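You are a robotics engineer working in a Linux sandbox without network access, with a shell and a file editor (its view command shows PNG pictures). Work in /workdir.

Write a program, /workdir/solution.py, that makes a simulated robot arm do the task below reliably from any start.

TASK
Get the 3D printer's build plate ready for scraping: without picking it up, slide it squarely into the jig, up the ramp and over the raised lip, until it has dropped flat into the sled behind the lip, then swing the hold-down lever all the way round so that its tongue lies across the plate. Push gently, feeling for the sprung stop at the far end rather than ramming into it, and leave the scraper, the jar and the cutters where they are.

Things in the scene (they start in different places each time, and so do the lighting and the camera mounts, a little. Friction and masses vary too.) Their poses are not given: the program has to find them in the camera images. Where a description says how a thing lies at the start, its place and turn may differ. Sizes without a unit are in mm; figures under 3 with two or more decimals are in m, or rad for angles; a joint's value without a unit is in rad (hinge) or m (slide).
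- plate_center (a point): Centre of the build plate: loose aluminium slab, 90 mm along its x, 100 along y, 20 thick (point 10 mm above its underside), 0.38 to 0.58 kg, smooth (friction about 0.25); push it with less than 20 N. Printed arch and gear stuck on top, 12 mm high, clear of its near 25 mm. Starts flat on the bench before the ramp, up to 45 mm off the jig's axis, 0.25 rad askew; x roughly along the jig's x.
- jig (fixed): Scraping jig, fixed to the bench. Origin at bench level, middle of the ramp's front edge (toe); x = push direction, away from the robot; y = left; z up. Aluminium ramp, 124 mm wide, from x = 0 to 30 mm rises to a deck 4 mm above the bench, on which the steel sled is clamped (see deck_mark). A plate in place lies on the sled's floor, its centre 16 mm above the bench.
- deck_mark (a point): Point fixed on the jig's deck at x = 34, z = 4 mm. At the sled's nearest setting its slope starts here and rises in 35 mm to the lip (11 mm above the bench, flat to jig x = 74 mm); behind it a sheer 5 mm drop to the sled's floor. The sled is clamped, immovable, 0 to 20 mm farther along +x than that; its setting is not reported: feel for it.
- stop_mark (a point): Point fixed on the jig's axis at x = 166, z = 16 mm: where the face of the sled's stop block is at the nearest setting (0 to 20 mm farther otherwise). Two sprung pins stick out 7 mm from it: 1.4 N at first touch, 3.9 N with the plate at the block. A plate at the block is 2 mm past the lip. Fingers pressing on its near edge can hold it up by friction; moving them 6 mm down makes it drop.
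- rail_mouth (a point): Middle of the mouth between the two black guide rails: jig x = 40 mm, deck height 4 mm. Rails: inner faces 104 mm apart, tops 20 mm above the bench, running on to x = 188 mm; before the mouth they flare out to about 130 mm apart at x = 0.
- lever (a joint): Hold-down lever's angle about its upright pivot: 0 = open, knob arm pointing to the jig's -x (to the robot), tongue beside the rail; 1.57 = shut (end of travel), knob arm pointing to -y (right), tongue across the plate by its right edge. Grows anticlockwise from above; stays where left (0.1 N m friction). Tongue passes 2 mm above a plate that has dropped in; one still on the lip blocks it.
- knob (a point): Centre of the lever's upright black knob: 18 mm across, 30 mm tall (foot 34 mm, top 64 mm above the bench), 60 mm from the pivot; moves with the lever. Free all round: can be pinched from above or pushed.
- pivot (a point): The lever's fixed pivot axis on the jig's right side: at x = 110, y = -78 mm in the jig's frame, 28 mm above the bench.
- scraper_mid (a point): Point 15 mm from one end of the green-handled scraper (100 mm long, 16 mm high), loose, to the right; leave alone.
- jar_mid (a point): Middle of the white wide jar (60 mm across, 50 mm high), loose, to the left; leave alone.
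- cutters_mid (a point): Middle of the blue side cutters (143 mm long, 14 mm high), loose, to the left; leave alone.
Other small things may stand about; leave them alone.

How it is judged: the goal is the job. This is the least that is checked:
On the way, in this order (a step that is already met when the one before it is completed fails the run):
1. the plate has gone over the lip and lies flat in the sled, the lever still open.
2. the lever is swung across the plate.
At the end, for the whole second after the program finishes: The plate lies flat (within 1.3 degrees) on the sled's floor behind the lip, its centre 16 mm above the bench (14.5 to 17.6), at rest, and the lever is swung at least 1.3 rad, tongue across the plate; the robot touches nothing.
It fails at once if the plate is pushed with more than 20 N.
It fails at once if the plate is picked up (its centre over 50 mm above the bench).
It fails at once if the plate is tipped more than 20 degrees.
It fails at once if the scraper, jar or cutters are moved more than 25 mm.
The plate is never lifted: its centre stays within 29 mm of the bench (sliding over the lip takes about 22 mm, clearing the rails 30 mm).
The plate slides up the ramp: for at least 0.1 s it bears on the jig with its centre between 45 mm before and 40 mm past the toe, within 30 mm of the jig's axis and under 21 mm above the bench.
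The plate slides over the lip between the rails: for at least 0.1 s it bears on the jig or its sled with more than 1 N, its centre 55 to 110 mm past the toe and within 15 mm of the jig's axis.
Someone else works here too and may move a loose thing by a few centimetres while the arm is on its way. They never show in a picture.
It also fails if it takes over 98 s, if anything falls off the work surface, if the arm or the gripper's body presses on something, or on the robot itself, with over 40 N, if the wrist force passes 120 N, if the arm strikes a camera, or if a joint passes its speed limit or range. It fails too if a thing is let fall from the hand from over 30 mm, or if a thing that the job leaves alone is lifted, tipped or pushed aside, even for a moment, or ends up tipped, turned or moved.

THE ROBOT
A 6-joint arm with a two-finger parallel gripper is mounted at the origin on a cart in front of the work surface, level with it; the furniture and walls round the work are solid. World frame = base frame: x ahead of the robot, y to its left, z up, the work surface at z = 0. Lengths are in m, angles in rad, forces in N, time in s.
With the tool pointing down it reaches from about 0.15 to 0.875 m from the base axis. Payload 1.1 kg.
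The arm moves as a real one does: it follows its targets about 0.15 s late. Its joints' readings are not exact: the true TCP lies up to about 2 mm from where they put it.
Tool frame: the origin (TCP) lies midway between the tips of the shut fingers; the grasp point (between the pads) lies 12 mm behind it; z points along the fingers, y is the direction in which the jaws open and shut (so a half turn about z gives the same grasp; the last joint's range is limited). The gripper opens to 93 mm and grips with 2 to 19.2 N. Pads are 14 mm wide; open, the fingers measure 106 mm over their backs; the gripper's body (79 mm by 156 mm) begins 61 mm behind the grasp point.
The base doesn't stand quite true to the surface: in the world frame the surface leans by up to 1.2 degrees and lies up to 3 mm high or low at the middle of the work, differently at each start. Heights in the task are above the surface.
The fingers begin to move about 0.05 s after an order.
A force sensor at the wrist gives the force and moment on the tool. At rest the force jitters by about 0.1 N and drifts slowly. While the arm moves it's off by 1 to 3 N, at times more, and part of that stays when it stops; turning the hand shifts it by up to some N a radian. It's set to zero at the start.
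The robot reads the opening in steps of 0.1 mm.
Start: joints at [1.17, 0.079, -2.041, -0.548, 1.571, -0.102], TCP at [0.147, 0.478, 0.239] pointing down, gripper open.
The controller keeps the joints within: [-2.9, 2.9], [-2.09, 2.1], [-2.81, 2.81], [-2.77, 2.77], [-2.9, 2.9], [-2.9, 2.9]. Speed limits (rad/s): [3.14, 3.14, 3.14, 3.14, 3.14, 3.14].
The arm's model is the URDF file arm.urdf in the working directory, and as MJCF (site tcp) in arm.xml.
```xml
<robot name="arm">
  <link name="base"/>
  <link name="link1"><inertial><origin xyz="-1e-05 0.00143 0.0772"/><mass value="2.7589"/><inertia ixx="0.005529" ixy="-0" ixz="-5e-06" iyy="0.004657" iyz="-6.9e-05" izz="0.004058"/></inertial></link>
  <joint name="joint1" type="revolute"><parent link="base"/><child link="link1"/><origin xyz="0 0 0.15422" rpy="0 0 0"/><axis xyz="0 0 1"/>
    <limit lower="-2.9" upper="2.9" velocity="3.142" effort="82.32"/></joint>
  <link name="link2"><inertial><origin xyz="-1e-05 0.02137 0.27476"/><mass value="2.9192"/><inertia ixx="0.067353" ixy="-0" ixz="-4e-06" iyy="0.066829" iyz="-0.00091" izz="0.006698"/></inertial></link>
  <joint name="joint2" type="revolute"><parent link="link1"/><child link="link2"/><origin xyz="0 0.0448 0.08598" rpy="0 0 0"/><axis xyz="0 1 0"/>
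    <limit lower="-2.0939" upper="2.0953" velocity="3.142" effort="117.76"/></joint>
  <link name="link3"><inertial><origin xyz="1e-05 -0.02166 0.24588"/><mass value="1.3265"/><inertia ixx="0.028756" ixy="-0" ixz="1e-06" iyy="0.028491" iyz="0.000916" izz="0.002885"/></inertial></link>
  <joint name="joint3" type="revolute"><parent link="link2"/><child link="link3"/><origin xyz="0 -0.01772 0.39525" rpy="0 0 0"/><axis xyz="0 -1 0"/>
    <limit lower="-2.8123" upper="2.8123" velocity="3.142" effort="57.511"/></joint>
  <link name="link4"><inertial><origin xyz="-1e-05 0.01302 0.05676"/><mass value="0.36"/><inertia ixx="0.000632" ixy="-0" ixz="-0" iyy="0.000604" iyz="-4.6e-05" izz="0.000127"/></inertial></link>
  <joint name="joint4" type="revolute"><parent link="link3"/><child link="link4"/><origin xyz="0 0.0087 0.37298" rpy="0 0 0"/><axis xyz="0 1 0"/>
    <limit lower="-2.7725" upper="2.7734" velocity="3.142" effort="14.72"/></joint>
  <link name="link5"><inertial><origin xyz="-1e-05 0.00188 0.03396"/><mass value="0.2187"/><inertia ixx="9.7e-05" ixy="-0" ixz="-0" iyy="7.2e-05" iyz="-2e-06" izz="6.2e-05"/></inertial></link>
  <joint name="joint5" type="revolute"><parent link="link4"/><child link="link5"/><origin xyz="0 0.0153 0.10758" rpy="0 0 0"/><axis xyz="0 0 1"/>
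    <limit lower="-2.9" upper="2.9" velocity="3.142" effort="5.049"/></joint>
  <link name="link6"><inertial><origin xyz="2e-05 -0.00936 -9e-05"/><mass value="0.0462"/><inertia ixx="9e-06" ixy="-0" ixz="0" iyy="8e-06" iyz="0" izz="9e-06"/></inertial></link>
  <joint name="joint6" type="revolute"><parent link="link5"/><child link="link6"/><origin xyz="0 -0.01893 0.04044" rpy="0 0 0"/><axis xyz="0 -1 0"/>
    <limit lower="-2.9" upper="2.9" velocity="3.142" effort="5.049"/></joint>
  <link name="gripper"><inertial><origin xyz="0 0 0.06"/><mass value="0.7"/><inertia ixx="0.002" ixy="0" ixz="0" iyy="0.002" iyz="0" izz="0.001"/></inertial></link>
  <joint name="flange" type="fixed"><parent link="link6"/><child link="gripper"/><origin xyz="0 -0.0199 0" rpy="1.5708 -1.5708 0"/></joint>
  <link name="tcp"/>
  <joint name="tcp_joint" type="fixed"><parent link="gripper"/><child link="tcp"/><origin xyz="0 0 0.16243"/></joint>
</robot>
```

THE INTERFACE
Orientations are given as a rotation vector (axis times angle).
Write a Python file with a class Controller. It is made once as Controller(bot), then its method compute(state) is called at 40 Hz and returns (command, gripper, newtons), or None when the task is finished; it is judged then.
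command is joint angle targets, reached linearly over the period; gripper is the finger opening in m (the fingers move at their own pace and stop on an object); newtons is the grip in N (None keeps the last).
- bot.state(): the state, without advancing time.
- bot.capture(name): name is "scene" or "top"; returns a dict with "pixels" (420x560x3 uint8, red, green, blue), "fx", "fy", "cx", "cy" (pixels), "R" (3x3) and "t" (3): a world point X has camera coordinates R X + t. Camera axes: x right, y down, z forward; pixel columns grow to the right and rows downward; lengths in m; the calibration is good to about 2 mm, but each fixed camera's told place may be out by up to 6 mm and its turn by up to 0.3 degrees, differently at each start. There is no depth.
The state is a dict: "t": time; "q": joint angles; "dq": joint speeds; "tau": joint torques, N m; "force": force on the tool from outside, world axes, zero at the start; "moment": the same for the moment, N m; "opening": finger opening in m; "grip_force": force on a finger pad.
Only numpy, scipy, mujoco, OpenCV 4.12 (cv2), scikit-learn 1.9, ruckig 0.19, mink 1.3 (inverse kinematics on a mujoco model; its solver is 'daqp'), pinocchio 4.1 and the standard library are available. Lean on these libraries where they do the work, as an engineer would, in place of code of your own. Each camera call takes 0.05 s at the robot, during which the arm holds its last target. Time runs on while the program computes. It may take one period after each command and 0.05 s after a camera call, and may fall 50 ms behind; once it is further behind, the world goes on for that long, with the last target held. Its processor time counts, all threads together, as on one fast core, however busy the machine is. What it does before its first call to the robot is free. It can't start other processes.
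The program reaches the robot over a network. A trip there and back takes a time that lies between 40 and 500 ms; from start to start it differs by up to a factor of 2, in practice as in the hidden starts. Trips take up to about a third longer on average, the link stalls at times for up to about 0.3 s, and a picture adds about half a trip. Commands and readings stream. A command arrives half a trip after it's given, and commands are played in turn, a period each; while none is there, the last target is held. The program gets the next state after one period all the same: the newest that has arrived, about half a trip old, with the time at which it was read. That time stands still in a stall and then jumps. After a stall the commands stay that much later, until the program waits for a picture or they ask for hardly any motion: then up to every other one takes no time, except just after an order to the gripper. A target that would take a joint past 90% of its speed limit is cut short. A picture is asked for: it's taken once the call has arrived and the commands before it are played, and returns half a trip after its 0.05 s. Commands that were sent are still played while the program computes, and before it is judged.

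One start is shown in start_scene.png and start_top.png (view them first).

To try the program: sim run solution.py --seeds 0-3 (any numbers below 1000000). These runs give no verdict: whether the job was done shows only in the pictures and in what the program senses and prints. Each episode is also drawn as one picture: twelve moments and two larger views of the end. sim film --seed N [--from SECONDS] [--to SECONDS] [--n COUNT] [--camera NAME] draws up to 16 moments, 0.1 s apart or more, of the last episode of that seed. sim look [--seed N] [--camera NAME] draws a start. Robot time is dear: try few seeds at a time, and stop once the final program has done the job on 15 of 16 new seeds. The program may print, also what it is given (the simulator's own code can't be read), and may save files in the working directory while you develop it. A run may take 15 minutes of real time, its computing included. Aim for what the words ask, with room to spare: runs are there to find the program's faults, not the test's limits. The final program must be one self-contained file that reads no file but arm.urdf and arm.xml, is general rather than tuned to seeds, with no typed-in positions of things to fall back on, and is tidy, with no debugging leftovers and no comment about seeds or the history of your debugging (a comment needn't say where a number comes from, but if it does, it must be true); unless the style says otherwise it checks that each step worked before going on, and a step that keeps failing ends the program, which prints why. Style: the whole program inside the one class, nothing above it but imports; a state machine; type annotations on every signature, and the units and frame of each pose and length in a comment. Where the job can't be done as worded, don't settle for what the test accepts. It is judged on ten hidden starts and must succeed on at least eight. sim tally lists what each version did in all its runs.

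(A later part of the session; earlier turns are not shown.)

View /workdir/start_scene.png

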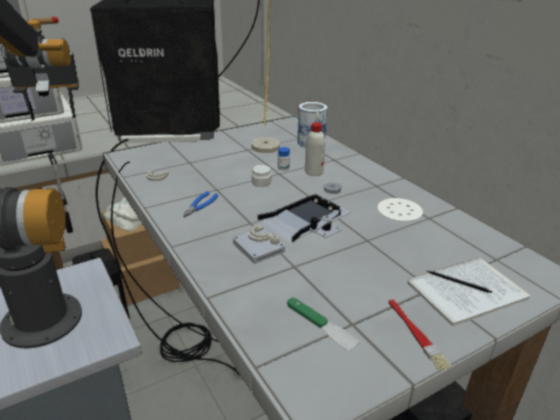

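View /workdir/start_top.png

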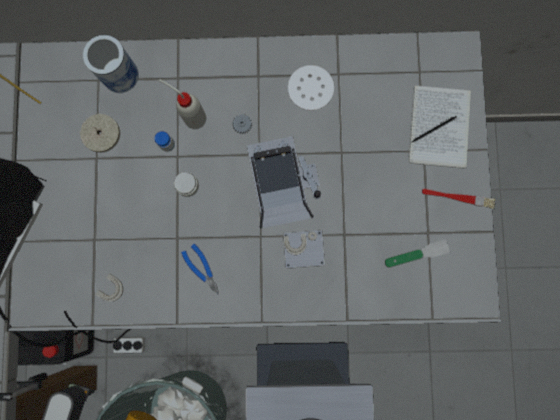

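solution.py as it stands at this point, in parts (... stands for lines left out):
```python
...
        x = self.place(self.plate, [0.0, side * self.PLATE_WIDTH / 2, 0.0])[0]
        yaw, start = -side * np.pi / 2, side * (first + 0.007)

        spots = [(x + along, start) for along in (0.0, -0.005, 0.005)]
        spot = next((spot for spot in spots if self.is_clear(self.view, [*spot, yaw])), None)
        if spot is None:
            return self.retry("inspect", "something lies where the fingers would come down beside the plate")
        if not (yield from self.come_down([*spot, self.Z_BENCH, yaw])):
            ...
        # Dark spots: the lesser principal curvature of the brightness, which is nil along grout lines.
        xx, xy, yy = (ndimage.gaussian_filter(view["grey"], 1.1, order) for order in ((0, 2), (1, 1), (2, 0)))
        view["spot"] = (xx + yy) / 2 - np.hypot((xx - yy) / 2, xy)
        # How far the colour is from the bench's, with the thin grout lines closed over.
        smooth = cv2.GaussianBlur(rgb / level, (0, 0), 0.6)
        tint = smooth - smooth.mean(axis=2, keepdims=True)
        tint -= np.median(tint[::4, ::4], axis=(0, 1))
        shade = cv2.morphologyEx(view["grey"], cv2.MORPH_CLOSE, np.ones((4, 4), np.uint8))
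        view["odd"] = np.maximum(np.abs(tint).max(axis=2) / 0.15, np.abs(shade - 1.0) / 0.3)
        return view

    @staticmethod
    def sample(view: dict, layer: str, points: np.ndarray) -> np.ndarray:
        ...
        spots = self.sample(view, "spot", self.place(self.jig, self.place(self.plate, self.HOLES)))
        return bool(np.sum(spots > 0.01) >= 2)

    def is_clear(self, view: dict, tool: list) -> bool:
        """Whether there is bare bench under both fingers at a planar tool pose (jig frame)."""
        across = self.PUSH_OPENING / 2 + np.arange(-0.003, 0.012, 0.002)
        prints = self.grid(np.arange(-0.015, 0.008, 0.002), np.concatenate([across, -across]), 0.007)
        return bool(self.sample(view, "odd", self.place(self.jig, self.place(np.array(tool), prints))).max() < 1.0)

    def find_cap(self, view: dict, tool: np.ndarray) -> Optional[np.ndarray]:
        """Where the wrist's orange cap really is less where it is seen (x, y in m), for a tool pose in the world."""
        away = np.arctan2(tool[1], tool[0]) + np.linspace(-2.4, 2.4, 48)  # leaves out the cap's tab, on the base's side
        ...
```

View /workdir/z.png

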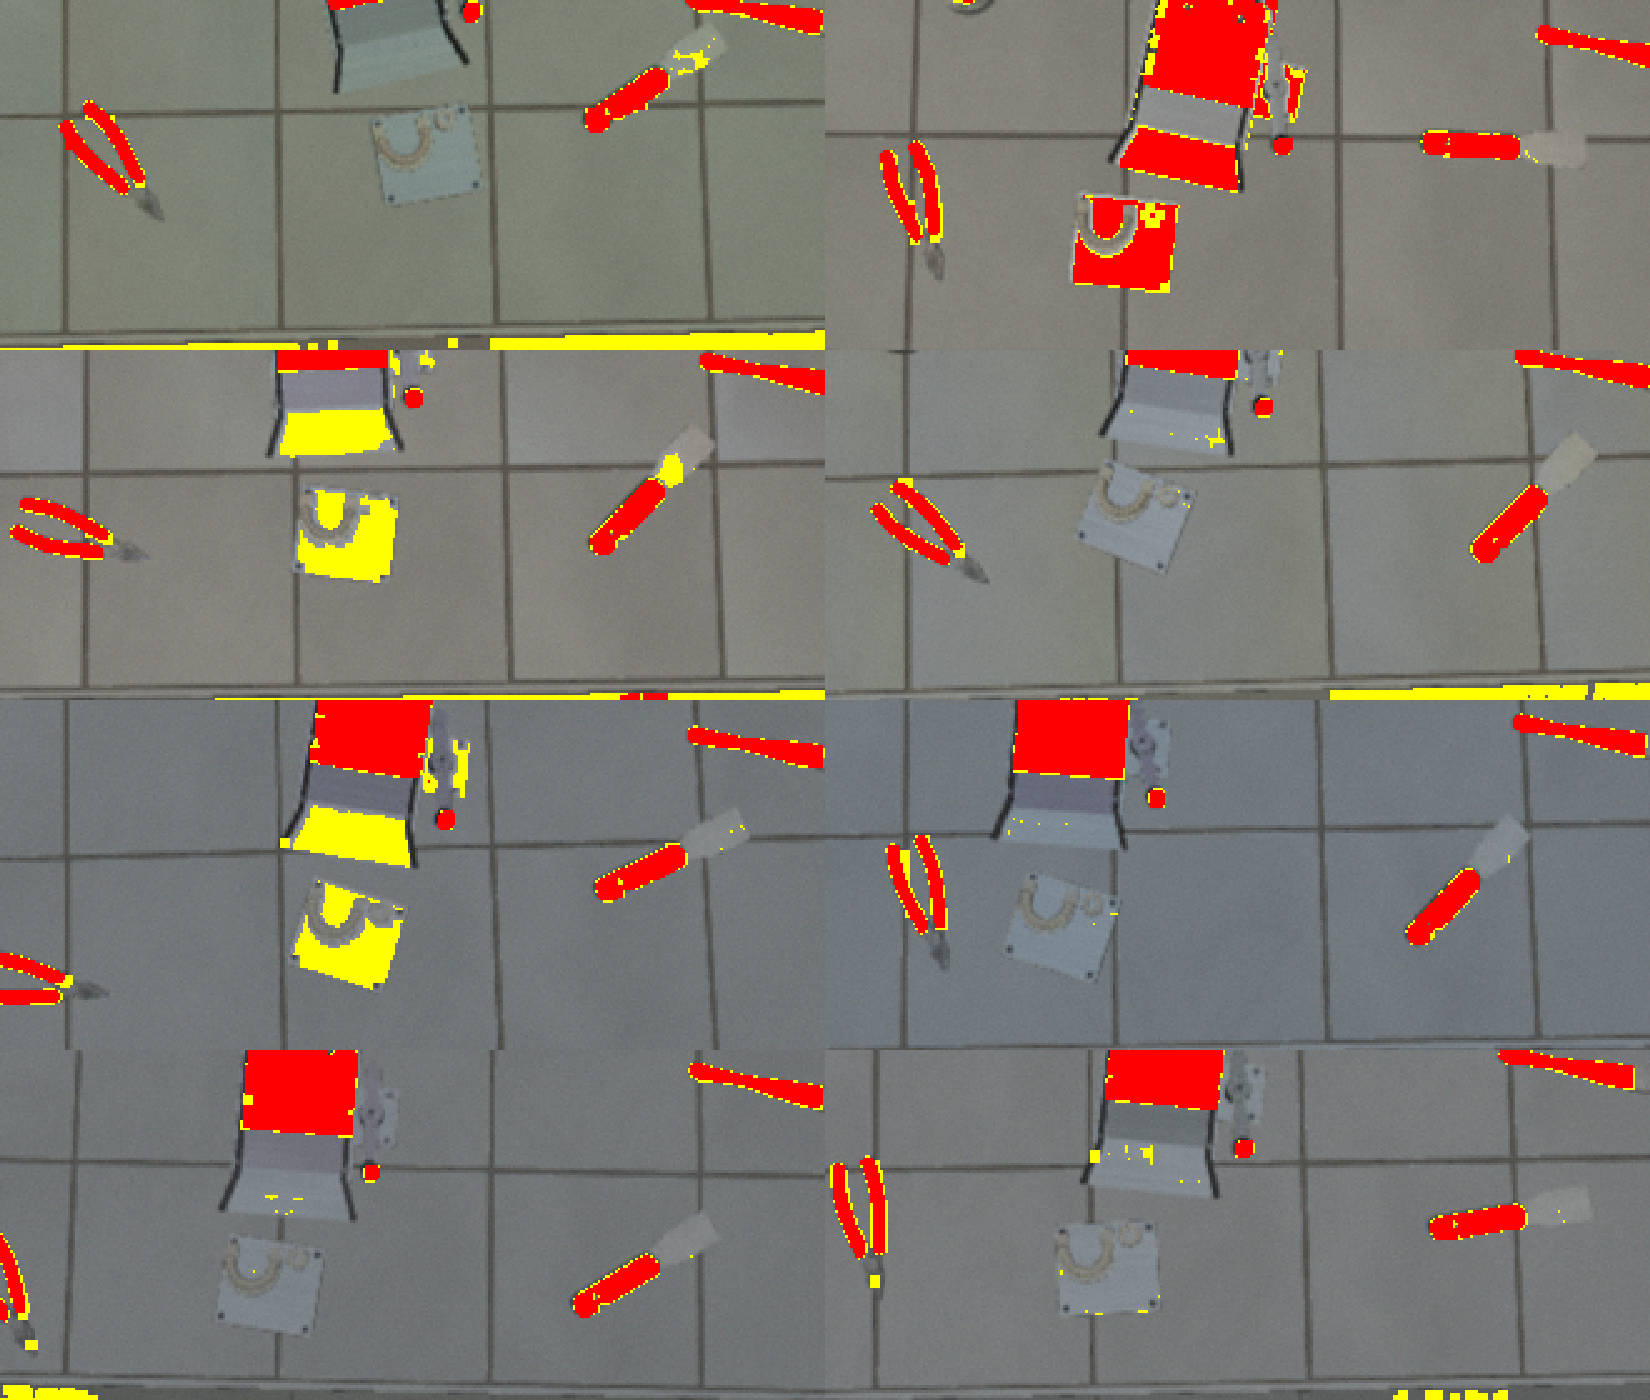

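```bash
cd /workdir; python - <<'E'
s=open('src/vision.py').read()
a=s.index("        # How far the colour is");b=s.index("        return view\n")
s=s[:a]+'''        # Blue or green tool handles: much less red than the bench has.
        smooth = cv2.GaussianBlur(rgb / level, (0, 0), 0.6)
        tint = smooth - smooth.mean(axis=2, keepdims=True)
        tint -= np.median(tint[::4, ::4], axis=(0, 1))
        view["handle"] = np.where(tint[..., 0] < -0.13, tint[..., 2] - tint[..., 1], np.nan)
'''+s[b:]
s=s.replace('''        view["handle"] = np.where(tint[..., 0] < -0.13, tint[..., 2] - tint[..., 1], np.nan)
''','''        view["blue"] = np.minimum(-tint[..., 0], tint[..., 2])
        view["green"] = np.minimum(-tint[..., 0], tint[..., 1])
''')
a=s.index("    def is_clear");b=s.index("    def find_cap")
s=s[:a]+'''    def find_tools(self, view: dict) -> np.ndarray:
        """Points (n, 2) covered by the cutters and the scraper's handle near the plate, m, jig frame."""
        ground = self.grid(np.arange(-0.25, 0.06, 0.002), np.arange(-0.3, 0.3, 0.002), 0.010)
        blue, green = (ground[self.sample(view, layer, self.place(self.jig, ground)) > 0.15][:, :2]
                       for layer in ("blue", "green"))
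        if len(blue) < 200:
            return np.vstack([blue, green])
        # The cutters' grey jaws look like the bench: take them to stick out along the handles' axis.
        centre = blue.mean(axis=0)
        axis = np.linalg.svd(blue - centre, full_matrices=False)[2][0]
        return np.vstack([blue, green, centre + np.arange(-0.09, 0.09, 0.002)[:, None] * axis])

    def is_clear(self, tools: np.ndarray, hand: list) -> bool:
        """Whether both fingers, at a planar tool pose (jig frame), keep away from the points (n, 2)."""
        across = self.PUSH_OPENING / 2 + 0.003
        fingers = self.place(np.array(hand), [[0.0, across, 0.0], [0.0, -across, 0.0]])[:, :2]
        return bool(np.all(np.linalg.norm(tools[:, None] - fingers, axis=-1) > 0.013))

'''+s[b:]
open('src/vision.py','w').write(s)
s=open('src/head.py').read()
s=s.replace('''        spots = [(x + along, start) for along in (0.0, -0.005, 0.005)]
        spot = next((spot for spot in spots if self.is_clear(self.view, [*spot, yaw])), None)
''','''        tools = self.find_tools(self.view)
        spots = [(x + along, start) for along in (0.0, -0.005, 0.005, -0.01, 0.01)]
        spot = next((spot for spot in spots if self.is_clear(tools, [*spot, yaw])), None)
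''')
open('src/head.py','w').write(s)
E
cat > src/dbg.py <<'E'


import pickle, time
Base = Controller
class Controller(Base):
    def __init__(s, bot):
        s.L=[]; s.name=''; s.views=[]
        super().__init__(bot)
        for n in s.TRIES: setattr(s,n,s.wrap(n,getattr(s,n)))
    def wrap(s,n,f):
        def g():
            s.name=n; t=s.state['t']; s.pk=0
            r=yield from f()
            print('%5.1f %-8s'%(t,n),'plate',np.round(s.plate*1e3,1),'shift',np.round(s.shift*1e3,1),'bench %.1f lip %.1f blk %.1f lev %.3f pk %.1f'%(s.bench*1e3,s.lip*1e3,s.block*1e3,s.lever,s.pk))
            return r
        return g
    def feel(s,*a,**k):
        r=yield from super().feel(*a,**k)
        print('        touch',None if r is None else np.round(r*1e3,1)); return r
    def photograph(s,n):
        v=super().photograph(n); s.views.append((s.state['t'],s.name,{k:v[k] for k in('pixels','fx','fy','cx','cy','R','t')})); return v
    def compute(s,st):
        r=super().compute(st)
        f=s.place(np.array([0,0,-s.jig[2]]),np.array(st['force']))
        s.pk=max(getattr(s,'pk',0),np.linalg.norm(s.load()))
        s.L.append((s.name,st['t'],*s.to_jig(s.target),*s.to_jig(s.tool_pose()),*f,st['opening']))
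        if r is None:
            fn='data/r_%d.pkl'%(abs(s.jig[0])*1e5); print('end %.1f'%st['t'],fn,np.round(s.jig,3)); pickle.dump((s.L,s.views,s.jig),open(fn,'wb'))
        return r
E
cat > mk.sh <<'E'
cat src/head.py src/vision.py > solution.py; cat solution.py src/dbg.py > dbg.py
E
cat > pl.py <<'E'
import pickle,sys,numpy as np
L,V,j=pickle.load(open(sys.argv[1],'rb'));np.set_printoptions(precision=2,suppress=True,linewidth=200)
for r in [r for r in L if r[0] in sys.argv[2].split(',')][::int(sys.argv[3])]:
    a=np.array(r[1:]);print(r[0],'%.2f'%a[0],a[5:8]*1e3,'%.2f'%a[8],(a[1:4]-a[5:8])*1e3,a[9:12],'%.1f'%(a[12]*1e3))
E
sh mk.sh; sim run dbg.py --seeds 0-1
```

```text
seed 0: ran (74.68 s, 0.06 s of it while the program computed)
  peaks (forces smoothed over 0.04 s; joint_speed as a share of its limit): {'wrist_N': 8.88, 'joint_speed': 0.5}
  printed:
      0.0 survey   plate [0. 0. 0.] shift [0. 0.] bench 0.0 lip 85.4 blk 0.0 lev 0.295 pk 0.0
            touch [81.4  0.  12.2  0. ]
      0.0 gauge    plate [-90.   0.   0.] shift [-4.6 -0.6] bench 1.2 lip 85.4 blk 0.0 lev 0.295 pk 8.7
      8.4 inspect  plate [-74.7  37.1 119.1] shift [-2.7 -1.9] bench 1.2 lip 85.4 blk 0.0 lev 0.295 pk 1.4
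     10.4 square   plate [-80.7   0.    0. ] shift [-2.7 -1.9] bench 1.2 lip 85.4 blk 0.0 lev 0.295 pk 7.3
     18.3 inspect  plate [-79.3  -0.4  -8. ] shift [-3.3 -1.2] bench 1.2 lip 85.4 blk 0.0 lev 0.295 pk 7.6
     20.3 slide    plate [-79.3  -0.4  -8. ] shift [-3.3 -1.2] bench 1.2 lip 85.4 blk 0.0 lev 0.295 pk 8.0
            touch [79.  -0.  19.5  0. ]
     41.5 seat     plate [-79.3  -0.4  -8. ] shift [-3.3 -1.2] bench 1.2 lip 85.4 blk 86.5 lev 0.295 pk 8.6
            touch [94.5  0.  26.3  0. ]
     52.3 confirm  plate [-79.3  -0.4  -8. ] shift [-3.3 -1.2] bench 1.2 lip 85.4 blk 86.5 lev 0.295 pk 8.7
            touch [ 118.1 -138.4   42.  1490. ]
     59.1 swing    plate [-79.3  -0.4  -8. ] shift [-3.1 -0.7] bench 1.2 lip 85.4 blk 86.5 lev 0.295 pk 8.2
     71.1 review   plate [-79.3  -0.4  -8. ] shift [-3.1 -0.7] bench 1.2 lip 85.4 blk 86.5 lev 1.580 pk 9.0
    Done: the plate lies in the sled and the lever is at 1.58 rad.
    end 73.1 data/r_49185.pkl [ 0.492  0.066 -0.217]
seed 1: ran (76.2 s, 0.08 s of it while the program computed)
  peaks (forces smoothed over 0.04 s; joint_speed as a share of its limit): {'wrist_N': 17.65, 'joint_speed': 0.46}
  printed:
      0.0 survey   plate [0. 0. 0.] shift [0. 0.] bench 0.0 lip 85.8 blk 0.0 lev 0.005 pk 0.0
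            touch [81.8 -0.   7.9 -0. ]
      0.0 gauge    plate [-90.   0.   0.] shift [ 3.  -6.8] bench -3.1 lip 85.8 blk 0.0 lev 0.005 pk 7.5
      9.6 inspect  plate [-79.4  -8.  -39.9] shift [ 4.1 -6.8] bench -3.1 lip 85.8 blk 0.0 lev 0.005 pk 1.4
     11.5 square   plate [-81.4  -0.    0. ] shift [ 4.1 -6.8] bench -3.1 lip 85.8 blk 0.0 lev 0.005 pk 5.6
     18.3 inspect  plate [-80.9  -1.   -3.7] shift [ 4.  -6.9] bench -3.1 lip 85.8 blk 0.0 lev 0.005 pk 5.5
     20.2 slide    plate [-80.9  -1.   -3.7] shift [ 4.  -6.9] bench -3.1 lip 85.8 blk 0.0 lev 0.005 pk 5.8
            touch [81.2 -0.  19.5  0. ]
     41.2 seat     plate [-80.9  -1.   -3.7] shift [ 4.  -6.9] bench -3.1 lip 85.8 blk 88.7 lev 0.005 pk 14.3
            touch [96.7 -0.  26.   0. ]
     52.7 confirm  plate [-80.9  -1.   -3.7] shift [ 4.  -6.9] bench -3.1 lip 85.8 blk 88.7 lev 0.005 pk 6.8
            touch [ 120.2 -138.4   42.  1490. ]
     58.7 swing    plate [-80.9  -1.   -3.7] shift [ 3.9 -6.5] bench -3.1 lip 85.8 blk 88.7 lev 0.005 pk 5.6
     72.7 review   plate [-80.9  -1.   -3.7] shift [ 3.9 -6.5] bench -3.1 lip 85.8 blk 88.7 lev 1.590 pk 4.0
    Done: the plate lies in the sled and the lever is at 1.59 rad.
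    end 74.7 data/r_55573.pkl [ 0.556 -0.003  0.196]
seed 0 drawn, picture: /workdir/pics/film_13_0.png
seed 1 drawn, picture: /workdir/pics/film_13_1.png
2 run
```

View /workdir/pics/film_13_0.png

```bash
cd /workdir; python pl.py data/r_55573.pkl slide 20; python pl.py data/r_55573.pkl seat 6;  python pl.py data/r_49185.pkl seat 8; python pl.py data/r_55573.pkl swing 12
```

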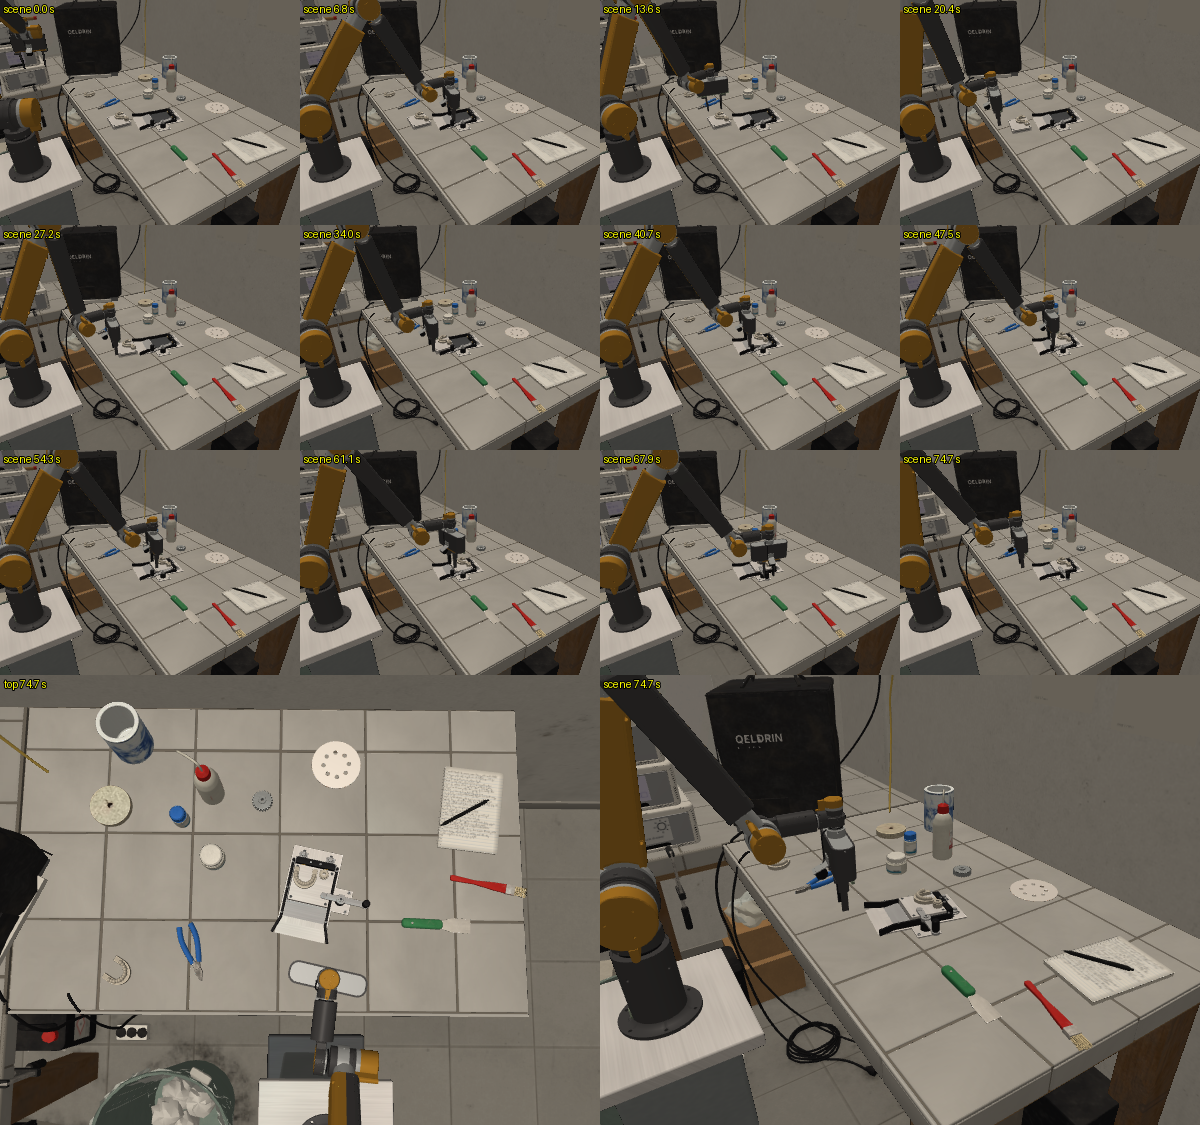

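```text
slide 20.21 [-176.33   -0.41   49.93] 0.00 [0.07 0.55 0.07] [-3.41  0.5   0.07] 60.0
slide 20.87 [-161.48   -0.39   50.65] -0.00 [20.07 -0.46 -0.65] [-3.99 -0.09 -0.23] 60.0
slide 21.52 [-140.69   -0.92   50.02] -0.00 [ 0.1   0.04 -0.02] [-3.45  0.47  0.07] 60.0
slide 22.03 [-140.45   -0.9    46.87] 0.00 [-0.13  0.02 -9.22] [-3.37  0.49 -0.05] 60.0
slide 22.53 [-140.73   -0.77   27.43] 0.00 [ 0.14 -0.1  -9.78] [-3.44  0.48  0.22] 60.0
slide 23.04 [-140.78   -0.75   10.27] 0.00 [ 0.2  -0.13 -0.27] [-3.57  0.6   0.04] 60.0
slide 23.53 [-138.52   -1.1    10.19] -0.00 [ 2.76  0.22 -0.19] [-3.44  0.49  0.02] 60.0
slide 24.03 [-132.95   -0.81    9.9 ] -0.00 [3.19 0.05 0.1 ] [-4.72  0.22  0.71] 60.0
slide 24.53 [-126.89   -0.62    9.87] 0.00 [3.13 0.03 0.13] [-4.54  0.49 -0.71] 60.0
slide 25.03 [-120.75   -0.51    9.99] -0.00 [3.   0.1  0.01] [-4.42  0.29 -0.63] 60.0
slide 25.53 [-114.75   -0.34    9.99] 0.00 [2.99 0.09 0.01] [-4.49  0.27 -0.81] 60.0
slide 26.04 [-108.64   -0.16   10.  ] -0.00 [2.89 0.09 0.  ] [-4.45  0.16 -0.51] 60.0
slide 26.54 [-102.64    0.01    9.99] 0.00 [ 2.88 -0.01  0.01] [-4.72  0.26 -0.76] 60.0
slide 27.03 [-97.26   0.01  10.02] 0.00 [ 3.5  -0.01 -0.02] [-4.66  0.55 -0.49] 60.0
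slide 27.53 [-92.18   0.02   9.97] 0.00 [ 4.42 -0.02  0.03] [-4.96  0.35 -0.29] 60.0
slide 28.03 [-86.16   0.02   9.97] 0.00 [ 4.41 -0.02  0.03] [-4.7   0.48 -0.61] 60.0
slide 28.53 [-80.14   0.01   9.99] -0.00 [ 4.38 -0.01  0.01] [-4.86  0.27 -0.52] 60.0
slide 29.03 [-74.14   0.01  10.  ] 0.00 [ 4.38 -0.01  0.  ] [-4.66  0.4  -0.55] 60.0
slide 29.53 [-68.13   0.01  10.  ] -0.00 [ 4.38 -0.01  0.  ] [-4.7   0.34 -0.69] 60.0
slide 30.03 [-62.06  -0.    10.05] -0.00 [ 4.3   0.   -0.05] [-4.72  0.37 -0.52] 60.0
slide 30.54 [-56.04   0.02   9.98] 0.00 [ 4.29 -0.02  0.02] [-4.61  0.45 -0.69] 60.0
slide 31.03 [-50.14   0.01   9.99] -0.00 [ 4.38 -0.01  0.01] [-4.77  0.29 -0.75] 60.0
slide 31.53 [-44.14   0.02   9.99] -0.00 [ 4.38 -0.02  0.01] [-4.8   0.39 -0.73] 60.0
slide 32.03 [-38.25   0.01   9.91] -0.00 [ 4.49 -0.01  0.09] [-5.13  0.36 -0.8 ] 60.0
slide 32.52 [-32.26  -0.01   9.98] 0.00 [4.5  0.01 0.02] [-5.11  0.41 -0.66] 60.0
slide 33.03 [-26.14  -0.02   9.99] 0.00 [4.39 0.02 0.01] [-5.29  0.37 -0.71] 60.0
slide 33.53 [-20.14  -0.02  10.  ] -0.00 [4.39 0.02 0.  ] [-5.49  0.63 -0.85] 60.0
slide 34.02 [-14.12  -0.02  10.09] 0.00 [ 4.36  0.02 -0.09] [-4.91  0.01 -0.84] 60.0
slide 34.53 [-8.   -0.07 10.21] -0.00 [4.24 0.07 0.07] [-5.71  0.45  1.09] 60.0
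slide 35.03 [-2.1  -0.03 10.44] -0.00 [4.34 0.03 0.28] [-6.01  0.12  1.44] 60.0
slide 35.53 [ 3.87 -0.01 10.84] -0.00 [4.37 0.01 0.32] [-5.91  0.15  1.5 ] 60.0
slide 36.03 [ 9.87 -0.01 11.28] -0.00 [4.38 0.01 0.32] [-6.12  0.41  1.54] 60.0
slide 36.52 [15.66 -0.   11.7 ] 0.00 [4.58 0.   0.34] [-5.99  0.21  1.2 ] 60.0
slide 37.03 [21.63  0.09 11.85] 0.00 [ 4.61 -0.09  0.63] [-5.57  0.12  0.25] 60.0
slide 37.53 [27.92 -0.01 12.67] -0.00 [4.32 0.01 0.25] [-5.63  0.38  0.9 ] 60.0
slide 38.03 [34.5   0.02 13.6 ] 0.00 [ 3.74 -0.02  1.01] [-3.56  0.36  0.19] 60.0
slide 38.53 [39.76  0.08 15.  ] 0.00 [ 4.48 -0.08  1.56] [-4.06  0.39 -0.2 ] 60.0
slide 38.92 [44.43  0.02 16.59] 0.00 [ 5.81 -0.02  1.92] [-4.36  0.39 -0.34] 60.0
slide 39.52 [50.58  0.01 18.61] -0.00 [ 5.67 -0.01  0.89] [-4.41  0.47 -0.23] 60.0
slide 40.03 [56.64  0.01 19.46] -0.00 [ 5.6  -0.01  0.04] [-4.18  0.12 -0.36] 60.0
slide 40.54 [62.75  0.01 19.48] 0.00 [ 5.49 -0.01  0.02] [-4.47  0.51 -0.43] 60.0
slide 41.04 [68.74  0.   19.48] 0.00 [ 1.56 -0.    0.02] [-4.29  0.48 -0.09] 60.0
seat 41.17 [69.86  0.   19.49] 0.00 [ 0.44 -0.    0.01] [-4.19  0.22 -0.21] 60.0
seat 41.32 [70.2   0.   19.46] 0.00 [ 0.1  -0.    0.04] [-4.41  0.4  -0.15] 60.0
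seat 41.45 [70.26 -0.01 19.48] 0.00 [0.24 0.01 0.02] [-4.48  0.36 -0.04] 60.0
seat 41.61 [70.28 -0.01 19.5 ] 0.00 [ 0.46  0.01 -0.  ] [-4.5   0.47 -0.09] 60.0
seat 41.76 [70.42 -0.01 19.51] 0.00 [ 0.46  0.01 -0.01] [-4.55  0.37 -0.07] 60.0
seat 41.90 [70.72 -0.02 19.51] -0.00 [ 0.46  0.02 -0.01] [-4.51  0.37 -0.13] 60.0
seat 42.07 [71.02 -0.02 19.5 ] -0.00 [0.46 0.02 0.  ] [-4.5   0.43 -0.19] 60.0
seat 42.22 [71.29 -0.02 19.5 ] -0.00 [ 0.46  0.02 -0.  ] [-4.52  0.44 -0.15] 60.0
seat 42.36 [71.56 -0.02 19.5 ] -0.00 [ 0.46  0.02 -0.  ] [-4.41  0.36 -0.13] 60.0
seat 42.51 [71.84 -0.02 19.5 ] -0.00 [0.46 0.02 0.  ] [-4.37  0.45 -0.17] 60.0
seat 42.66 [72.11 -0.02 19.5 ] -0.00 [ 0.46  0.02 -0.  ] [-4.56  0.55 -0.21] 60.0
seat 42.81 [72.38 -0.02 19.5 ] 0.00 [0.46 0.02 0.  ] [-4.49  0.26 -0.41] 60.0
seat 42.97 [72.67 -0.01 19.5 ] 0.00 [0.46 0.01 0.  ] [-4.58  0.19 -0.47] 60.0
seat 43.11 [72.92 -0.01 19.5 ] 0.00 [0.46 0.01 0.  ] [-4.76  0.47 -0.39] 60.0
seat 43.25 [73.18 -0.02 19.5 ] -0.00 [0.46 0.02 0.  ] [-4.69  0.54 -0.33] 60.0
seat 43.41 [73.48 -0.01 19.5 ] 0.00 [0.46 0.01 0.  ] [-4.67  0.42 -0.27] 60.0
seat 43.56 [73.75 -0.01 19.49] -0.00 [0.46 0.01 0.01] [-4.6   0.44 -0.36] 60.0
seat 43.71 [73.98 -0.02 19.48] 0.00 [0.46 0.02 0.02] [-4.82  0.26 -0.17] 60.0
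seat 43.86 [74.1  -0.03 19.42] -0.00 [0.46 0.03 0.08] [-5.77  0.25  0.52] 60.0
seat 44.00 [74.25 -0.06 19.41] -0.00 [0.46 0.06 0.09] [-6.16  0.15  0.63] 60.0
seat 44.16 [74.44 -0.07 19.4 ] -0.00 [0.46 0.07 0.1 ] [-6.17  0.04  0.65] 60.0
seat 44.31 [74.64 -0.06 19.39] -0.00 [0.46 0.06 0.11] [-6.18  0.13  0.33] 60.0
seat 44.46 [74.84 -0.06 19.39] -0.00 [0.46 0.06 0.11] [-6.28  0.1   0.24] 60.0
seat 44.60 [75.03 -0.05 19.38] -0.00 [0.46 0.05 0.12] [-6.27  0.09  0.04] 60.0
seat 44.77 [75.23 -0.04 19.36] -0.00 [0.46 0.04 0.14] [-6.29 -0.01 -0.24] 60.0
seat 44.90 [75.4  -0.04 19.36] -0.00 [0.46 0.04 0.14] [-6.41 -0.11 -0.2 ] 60.0
seat 45.06 [75.59 -0.04 19.35] -0.00 [0.46 0.04 0.15] [-6.48 -0.2  -0.44] 60.0
seat 45.20 [75.77 -0.02 19.34] -0.00 [0.46 0.02 0.16] [-6.55 -0.08 -0.45] 60.0
seat 45.36 [75.97 -0.01 19.34] -0.00 [0.46 0.01 0.16] [-6.45 -0.14 -0.61] 60.0
seat 45.51 [76.16  0.   19.34] -0.00 [ 0.46 -0.    0.16] [-6.53 -0.17 -0.93] 60.0
seat 45.66 [76.33  0.   19.33] -0.00 [ 0.46 -0.    0.17] [-6.54 -0.28 -1.13] 60.0
seat 45.81 [76.51  0.   19.33] -0.00 [ 0.46 -0.    0.17] [-6.65 -0.34 -1.21] 60.0
seat 45.96 [76.71  0.02 19.34] -0.00 [ 0.46 -0.02  0.16] [-6.72 -0.28 -1.27] 60.0
seat 46.11 [76.92  0.01 19.38] 0.00 [ 0.46 -0.01  0.12] [-6.86 -0.05 -1.48] 60.0
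seat 46.25 [77.15  0.02 19.41] 0.00 [ 0.46 -0.02  0.09] [-7.05 -0.27 -1.35] 60.0
seat 46.41 [77.37  0.03 19.4 ] 0.00 [ 0.46 -0.03  0.1 ] [-7.09 -0.05 -1.47] 60.0
seat 46.56 [77.6   0.02 19.42] 0.00 [ 0.46 -0.02  0.08] [-7.2  -0.26 -1.42] 60.0
seat 46.71 [77.81  0.02 19.4 ] 0.00 [ 0.46 -0.02  0.1 ] [-7.16 -0.3  -1.58] 60.0
seat 46.86 [78.07  0.03 19.44] 0.00 [ 0.46 -0.03  0.06] [-7.18 -0.11 -1.46] 60.0
seat 47.01 [78.31  0.03 19.44] 0.00 [ 0.46 -0.03  0.06] [-7.29 -0.14 -1.32] 60.0
seat 47.16 [78.52  0.03 19.42] 0.00 [ 0.46 -0.03  0.08] [-7.27 -0.08 -1.6 ] 60.0
seat 47.31 [78.82  0.04 19.48] 0.00 [ 0.46 -0.04  0.02] [-7.27 -0.07 -1.55] 60.0
seat 47.46 [78.99  0.04 19.4 ] 0.00 [ 0.46 -0.04  0.1 ] [-7.45 -0.11 -1.44] 60.0
seat 47.62 [79.28  0.05 19.43] 0.00 [ 0.43 -0.05  0.07] [-7.28  0.01 -1.49] 60.0
seat 47.76 [79.54  0.12 19.53] 0.00 [ 0.56 -0.12 -0.03] [-7.7   0.3  -1.64] 60.0
seat 47.92 [79.66  0.12 19.25] 0.00 [ 0.52 -0.12  0.25] [-7.72  0.59 -1.62] 60.0
seat 48.06 [79.98  0.14 19.35] 0.00 [ 0.46 -0.14  0.15] [-7.69  0.34 -1.47] 60.0
seat 48.21 [80.2   0.12 19.41] 0.00 [ 0.46 -0.12  0.09] [-7.53  0.53 -1.57] 60.0
seat 48.36 [80.45  0.11 19.43] 0.00 [ 0.46 -0.11  0.07] [-7.87  0.63 -1.47] 60.0
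seat 48.51 [80.69  0.1  19.43] 0.00 [ 0.46 -0.1   0.07] [-7.88  0.63 -1.51] 60.0
seat 48.66 [80.93  0.09 19.43] 0.00 [ 0.46 -0.09  0.07] [-8.14  0.71 -1.58] 60.0
seat 48.82 [81.13  0.08 19.39] 0.00 [ 0.47 -0.08  0.11] [-8.43  0.71 -1.52] 60.0
seat 48.97 [81.15  0.06 19.21] 0.00 [ 0.52 -0.06  0.29] [-9.01  0.57 -1.44] 60.0
seat 49.11 [81.16  0.06 19.11] 0.00 [ 0.59 -0.06  0.39] [-9.19  0.56 -1.37] 60.0
seat 49.27 [81.17  0.06 19.05] 0.00 [ 0.66 -0.06  0.45] [-9.3   0.59 -1.31] 60.0
seat 49.41 [81.17  0.05 19.  ] 0.00 [ 0.73 -0.05  0.5 ] [-9.52  0.53 -1.45] 60.0
seat 49.56 [81.17  0.05 18.94] 0.00 [ 0.06 -0.05  0.56] [-9.62  0.52 -1.32] 60.0
seat 49.71 [81.17  0.04 18.91] 0.00 [ 0.06 -0.04  0.59] [-9.66  0.46 -1.37] 60.0
seat 49.86 [81.17  0.04 18.9 ] 0.00 [ 0.06 -0.04  0.26] [-9.66  0.43 -1.2 ] 60.0
seat 50.01 [81.17  0.05 18.89] 0.00 [ 0.06 -0.05 -0.48] [-9.69  0.48 -1.34] 60.0
seat 50.16 [81.2   0.01 18.76] 0.00 [ 0.03 -0.01 -1.1 ] [-10.46   0.44  -0.87] 60.0
seat 50.32 [81.29 -0.06 18.59] 0.00 [-0.06  0.06 -1.68] [-15.21   0.99   4.49] 60.0
seat 50.46 [81.34 -0.09 18.49] 0.00 [-0.72  0.03 -0.38] [-19.06   1.46   8.88] 60.1
seat 50.62 [81.32 -0.09 18.46] 0.00 [-1.92  0.04 -1.17] [-16.78   0.7    8.35] 60.1
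seat 50.77 [81.26 -0.08 18.42] 0.00 [-3.08  0.05 -1.94] [-12.82  -0.1    5.89] 60.0
seat 50.92 [81.18 -0.03 18.36] 0.00 [-4.22  0.01 -2.7 ] [-8.32 -0.39  3.35] 60.0
seat 51.05 [80.49  0.31 17.84] 0.00 [-4.75 -0.31 -3.  ] [-5.56  0.04  1.52] 60.0
seat 51.21 [78.25  0.57 16.26] 0.00 [-3.02 -0.57 -1.76] [-3.45  0.46 -0.  ] 60.0
seat 51.36 [76.31  0.38 14.97] 0.00 [-1.08 -0.38 -0.47] [-3.35  0.16  0.27] 60.0
seat 51.51 [75.61  0.21 14.52] 0.00 [-0.49 -0.21 -0.02] [-3.4   0.24  0.19] 60.0
seat 51.66 [75.34  0.09 14.36] -0.00 [-3.39 -0.09  0.14] [-3.4   0.36  0.18] 60.0
seat 51.81 [73.85  0.08 14.16] 0.00 [-2.62 -0.08  0.34] [-3.24  0.5   0.15] 60.0
seat 51.96 [71.7   0.01 14.4 ] -0.00 [-0.47 -0.01  0.11] [-3.65  0.53  0.25] 60.0
seat 52.10 [71.33 -0.01 14.52] -0.00 [-0.11  0.01  4.16] [-3.38  0.2   0.15] 60.0
seat 52.26 [71.28 -0.01 15.52] -0.00 [-0.05  0.01 15.97] [-3.49  0.25 -0.04] 60.0
seat 52.40 [71.05  0.05 22.63] -0.00 [ 0.18 -0.05 16.95] [-3.11  0.53  0.05] 60.0
seat 52.56 [71.78 -0.14 35.48] 0.00 [-0.55  0.14  4.52] [-3.14  0.16  0.78] 60.0
seat 41.52 [69.33  0.02 19.5 ] -0.00 [ 0.57 -0.02  0.  ] [ 4.29 -4.3  -0.5 ] 60.0
seat 41.72 [69.82  0.01 19.48] -0.00 [ 0.08 -0.01  0.02] [ 4.3  -4.19 -0.52] 60.0
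seat 41.91 [69.86  0.01 19.49] 0.00 [ 0.49 -0.01  0.01] [ 4.19 -4.29 -0.43] 60.0
seat 42.11 [70.2   0.08 19.58] 0.00 [ 0.47 -0.08 -0.08] [ 4.23 -4.51 -0.28] 60.0
seat 42.30 [70.53  0.03 19.54] 0.00 [ 0.47 -0.03 -0.04] [ 4.3  -4.38 -0.25] 60.0
seat 42.52 [70.91  0.02 19.52] -0.00 [ 0.47 -0.02 -0.02] [ 4.24 -4.35 -0.02] 60.0
seat 42.72 [71.25  0.01 19.49] -0.00 [ 0.47 -0.01  0.01] [ 4.32 -4.39 -0.16] 60.0
seat 42.91 [71.55  0.   19.48] -0.00 [ 0.47 -0.    0.02] [ 4.3  -4.28 -0.29] 60.0
seat 43.12 [71.83  0.   19.45] 0.00 [ 0.47 -0.    0.05] [ 3.88 -4.53  0.11] 60.0
seat 43.32 [71.96  0.   19.39] 0.00 [ 0.47 -0.    0.11] [ 2.68 -4.65  1.02] 60.0
seat 43.50 [72.15 -0.01 19.38] 0.00 [0.47 0.01 0.12] [ 2.7  -4.63  0.78] 60.0
seat 43.72 [72.41 -0.02 19.38] 0.00 [0.47 0.02 0.12] [ 2.38 -4.81  0.59] 60.0
seat 43.88 [72.6  -0.02 19.38] 0.00 [0.47 0.02 0.12] [ 2.52 -4.78  0.47] 60.0
seat 44.12 [72.84 -0.02 19.37] 0.00 [0.47 0.02 0.13] [ 2.49 -4.83  0.22] 60.0
seat 44.32 [73.08 -0.02 19.37] 0.00 [0.47 0.02 0.13] [ 2.34 -4.8  -0.08] 60.0
seat 44.51 [73.3  -0.03 19.36] 0.00 [0.47 0.03 0.14] [ 2.37 -4.74 -0.4 ] 60.0
seat 44.72 [73.55 -0.02 19.36] 0.00 [0.47 0.02 0.14] [ 2.26 -4.79 -0.56] 60.0
seat 44.92 [73.79 -0.03 19.35] 0.00 [0.47 0.03 0.15] [ 2.12 -4.73 -0.76] 60.0
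seat 45.11 [74.02 -0.03 19.36] 0.00 [0.47 0.03 0.14] [ 2.1  -4.92 -1.03] 60.0
seat 45.32 [74.26 -0.03 19.36] 0.00 [0.47 0.03 0.14] [ 2.08 -4.79 -1.36] 60.0
seat 45.52 [74.51 -0.03 19.37] 0.00 [0.47 0.03 0.13] [ 1.98 -4.94 -1.49] 60.0
seat 45.72 [74.78 -0.02 19.4 ] 0.00 [0.44 0.02 0.1 ] [ 1.97 -4.7  -1.49] 60.0
seat 45.91 [74.96 -0.03 19.42] 0.00 [0.47 0.03 0.08] [ 1.97 -4.92 -1.51] 60.0
seat 46.11 [75.27 -0.02 19.43] 0.00 [0.47 0.02 0.07] [ 1.71 -4.84 -1.52] 60.0
seat 46.32 [75.57 -0.02 19.42] 0.00 [0.47 0.02 0.08] [ 1.65 -4.92 -1.66] 60.0
seat 46.52 [75.85 -0.02 19.42] 0.00 [0.47 0.02 0.08] [ 1.47 -4.79 -1.72] 60.0
seat 46.71 [76.17 -0.01 19.46] 0.00 [0.47 0.01 0.04] [ 1.44 -4.74 -1.39] 60.0
seat 46.90 [76.43 -0.01 19.45] 0.00 [0.48 0.01 0.05] [ 1.55 -4.84 -1.63] 60.0
seat 47.11 [76.82  0.01 19.5 ] 0.00 [ 0.47 -0.01 -0.  ] [ 1.41 -4.79 -1.64] 60.0
seat 47.32 [77.3   0.03 19.58] 0.00 [ 0.39 -0.03 -0.08] [ 1.71 -4.55 -1.39] 60.0
seat 47.51 [77.55  0.09 19.68] 0.00 [ 0.5  -0.09 -0.18] [ 0.85 -4.82 -0.54] 60.0
seat 47.69 [78.    0.09 19.65] 0.00 [ 0.47 -0.09 -0.15] [ 0.55 -4.66  0.28] 60.0
seat 47.89 [78.39  0.09 19.64] 0.00 [ 0.47 -0.09 -0.14] [ 0.51 -4.55  0.76] 60.0
seat 48.12 [78.82  0.08 19.63] 0.00 [ 0.47 -0.08 -0.13] [ 0.02 -4.63  1.13] 60.0
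seat 48.30 [78.94  0.07 19.6 ] 0.00 [ 0.05 -0.07 -0.1 ] [-1.93 -5.12  3.09] 60.0
seat 48.50 [78.95  0.08 19.59] 0.00 [ 0.04 -0.08 -0.3 ] [-2.36 -5.28  3.45] 60.0
seat 48.69 [78.95  0.08 19.59] 0.00 [ 0.04 -0.08 -1.3 ] [-2.27 -5.16  3.5 ] 60.0
seat 48.92 [78.93  0.18 18.98] 0.00 [ 0.06 -0.18 -1.69] [-1.54 -4.7   3.42] 60.0
seat 49.12 [78.91  0.21 17.98] 0.00 [ 0.08 -0.21 -1.69] [-1.43 -4.52  3.73] 60.0
seat 49.29 [78.91  0.24 17.11] 0.00 [ 0.09 -0.24 -1.83] [-1.57 -4.39  3.76] 60.0
seat 49.52 [78.89  0.25 15.98] 0.00 [ 0.1  -0.25 -1.69] [-1.64 -4.49  3.65] 60.0
seat 49.71 [78.89  0.25 15.02] 0.00 [ 0.1  -0.25 -1.52] [-1.44 -4.45  3.58] 60.0
seat 49.92 [78.88  0.26 14.03] 0.00 [ 0.1  -0.26 -0.53] [-1.36 -4.43  3.43] 60.0
seat 50.09 [78.88  0.25 13.83] 0.00 [-1.4  -0.25 -0.08] [-1.79 -4.56  4.01] 60.0
seat 50.30 [78.88  0.25 13.85] 0.00 [-3.04 -0.25  0.18] [-0.92 -4.36  2.77] 60.0
seat 50.51 [78.11 -0.12 13.84] -0.00 [-3.91  0.12  0.45] [ 2.99 -4.45  1.06] 60.0
seat 50.72 [76.23 -0.73 14.48] -0.00 [-3.24  0.73  0.02] [ 5.33 -4.48  0.08] 60.0
seat 50.92 [73.98 -0.6  14.61] -0.00 [-0.99  0.6  -0.11] [ 5.02 -4.36  0.03] 60.0
seat 51.11 [73.26 -0.2  14.58] -0.00 [-1.06  0.2  -0.08] [ 5.22 -4.63 -0.08] 60.0
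seat 51.31 [72.9  -0.05 14.52] -0.00 [-3.91  0.05 -0.02] [ 5.39 -4.55  0.15] 60.0
seat 51.50 [69.93 -0.02 14.48] 0.00 [-0.94  0.02  0.02] [ 5.22 -4.26 -0.03] 60.0
seat 51.72 [69.08  0.01 14.54] 0.00 [-0.09 -0.01  5.94] [ 5.45 -4.46  0.21] 60.0
seat 51.91 [68.82 -0.04 17.06] 0.00 [ 0.17  0.04 19.94] [ 4.95 -4.37 -0.55] 60.0
seat 52.11 [69.31  0.08 31.49] 0.00 [-0.32 -0.08  8.51] [ 5.06 -4.33 -0.12] 60.0
swing 58.73 [96.51  0.04 84.49] -0.00 [ 0.21 -0.06  0.51] [-3.27  0.2   0.12] 60.0
swing 59.03 [96.7  -0.21 85.29] 0.00 [-11.43 -18.99  -0.29] [-3.22  0.45 -0.04] 36.0
swing 59.33 [ 81.75 -25.49  85.23] 0.00 [-24.72 -41.02  -0.23] [-3.75 -0.09  0.47] 34.0
swing 59.62 [ 62.49 -57.69  85.05] 0.00 [-12.49 -20.61  -0.05] [-3.4   0.04  0.6 ] 34.0
swing 59.92 [ 50.47 -77.74  85.07] 0.00 [-0.47 -0.56 -0.07] [-3.24  0.09  0.14] 34.0
swing 60.39 [ 50.11 -78.58  84.99] 0.01 [-0.07 -0.16 -0.09] [-3.33  0.24  0.06] 34.0
swing 60.68 [ 50.54 -78.93  85.06] 0.01 [ -0.51   0.3  -10.41] [-3.54  0.44  0.53] 34.0
swing 60.99 [ 50.06 -78.73  72.86] 0.01 [ -0.04   0.22 -10.21] [-3.69  0.47  0.26] 34.0
swing 61.29 [ 49.97 -78.69  60.58] 0.01 [ 0.04  0.3  -9.93] [-3.54  0.13  0.35] 34.0
swing 61.59 [ 49.98 -78.69  52.15] 0.00 [  0.02   0.39 -10.15] [-3.38  0.14  0.49] 34.0
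swing 61.90 [ 49.66 -78.56  42.54] 0.00 [ 0.34  0.26 -0.54] [-3.46  0.59  0.54] 34.0
swing 62.19 [ 49.87 -78.58  42.07] 0.00 [ 0.13  0.17 -0.07] [-3.4   0.21  0.4 ] 34.0
swing 62.49 [ 49.78 -78.48  41.64] 0.01 [ 0.25 -4.82  0.36] [-3.5   0.48  0.05] 34.0
swing 62.79 [ 49.94 -82.78  41.83] 0.01 [ 0.08 -0.52  0.17] [-3.2   0.15  0.11] 34.0
swing 63.09 [ 50.03 -83.37  42.02] 0.01 [ 0.25 -2.73 -0.02] [-3.27  0.12  0.07] 34.0
swing 63.40 [ 50.5  -87.74  41.98] 0.06 [ 1.4  -7.24  0.02] [-3.49  0.22  0.09] 34.0
swing 63.69 [ 52.05 -95.35  41.73] 0.17 [ 2.44 -6.79  0.27] [-4.98  2.02  2.05] 34.0
swing 63.99 [  54.62 -102.61   41.61] 0.30 [ 3.31 -6.26  0.39] [-4.41  1.43  1.72] 34.0
swing 64.29 [  58.02 -109.46   41.51] 0.42 [ 4.16 -5.66  0.49] [-4.84  0.98  1.84] 34.0
swing 64.59 [  62.23 -115.81   41.41] 0.55 [ 4.95 -4.98  0.59] [-4.56  0.51  1.34] 34.0
swing 64.89 [  67.18 -121.59   41.3 ] 0.67 [ 5.68 -4.21  0.7 ] [-3.74  0.28  1.58] 34.0
swing 65.19 [  72.77 -126.72   41.2 ] 0.80 [ 6.33 -3.33  0.8 ] [-3.7  -0.46  1.09] 34.0
swing 65.49 [  78.95 -131.06   41.08] 0.92 [ 6.89 -2.44  0.92] [-3.74 -0.05  0.61] 34.0
swing 65.79 [  85.58 -134.64   40.98] 1.05 [ 7.36 -1.44  1.02] [-2.82 -0.85  0.25] 34.0
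swing 66.08 [  92.38 -137.48   40.87] 1.17 [ 7.93 -0.27  1.13] [-1.54  0.93  0.05] 34.0
swing 66.39 [  99.79 -139.33   40.73] 1.30 [8.03 0.84 1.27] [-1.1   0.54 -0.22] 34.0
swing 66.69 [ 106.91 -140.24   40.61] 1.42 [5.76 1.77 1.39] [-1.21  0.14 -0.64] 34.0
swing 66.99 [ 111.77 -139.68   41.38] 1.48 [1.37 1.23 0.62] [-0.97 -0.62 -1.02] 34.0
swing 67.28 [ 113.   -138.82   42.05] 1.49 [ 0.13  0.37 -0.05] [-1.05 -0.7  -0.4 ] 34.0
swing 67.59 [ 113.14 -138.62   42.1 ] 1.49 [ 0.57  0.17 -0.1 ] [-1.3  -1.05 -0.08] 34.0
swing 67.89 [ 113.86 -138.52   42.2 ] 1.49 [ 0.57  0.07 -0.2 ] [-1.01 -0.99  0.07] 34.0
swing 68.20 [ 114.7  -138.52   42.18] 1.49 [ 0.57  0.07 -0.18] [-0.69 -0.84  0.29] 34.0
swing 68.49 [ 115.47 -138.49   42.13] 1.49 [ 0.57  0.04 -0.13] [-0.83 -0.81  0.33] 34.0
swing 68.80 [ 116.26 -138.46   42.09] 1.49 [ 0.57  0.01 -0.09] [-1.07 -1.04  0.72] 34.0
swing 69.09 [ 116.98 -138.44   42.04] 1.49 [ 0.57 -0.01 -0.04] [-1.01 -1.11  0.76] 34.0
swing 69.38 [ 117.66 -138.41   41.99] 1.49 [ 0.57 -0.04  0.01] [-1.16 -1.05  0.8 ] 34.0
swing 69.69 [ 118.36 -138.42   41.98] 1.49 [ 0.57 -0.03  0.02] [-0.95 -1.08  0.68] 34.0
swing 69.99 [ 119.01 -138.41   41.95] 1.49 [ 0.57 -0.04  0.05] [-0.92 -0.85  0.54] 34.0
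swing 70.29 [ 119.68 -138.41   41.95] 1.49 [ 0.57 -0.04  0.05] [-0.75 -0.96  0.43] 34.0
swing 70.59 [ 120.03 -138.47   41.87] 1.49 [0.57 0.02 0.13] [-3.13 -0.26  1.71] 34.0
swing 70.88 [ 120.09 -138.49   41.81] 1.49 [0.66 0.04 0.19] [-4.87  0.07  2.7 ] 34.0
swing 71.19 [ 120.12 -138.5    41.81] 1.49 [-5.06  0.46  0.19] [-5.36  0.18  3.04] 34.1
swing 71.49 [ 116.2  -136.09   41.28] 1.49 [-1.61 -1.9   0.72] [1.3  1.14 0.11] 34.0
swing 71.79 [ 114.91 -137.51   41.9 ] 1.49 [-0.32 -0.49  0.11] [1.48 0.83 0.29] 34.0
swing 72.07 [ 114.72 -137.98   42.57] 1.49 [-0.13 -0.02 18.93] [1.52 0.79 0.18] 34.0
swing 72.38 [ 113.89 -137.66   60.93] 1.49 [ 0.7  -0.34 23.91] [ 1.02  0.71 -0.51] 34.0
```

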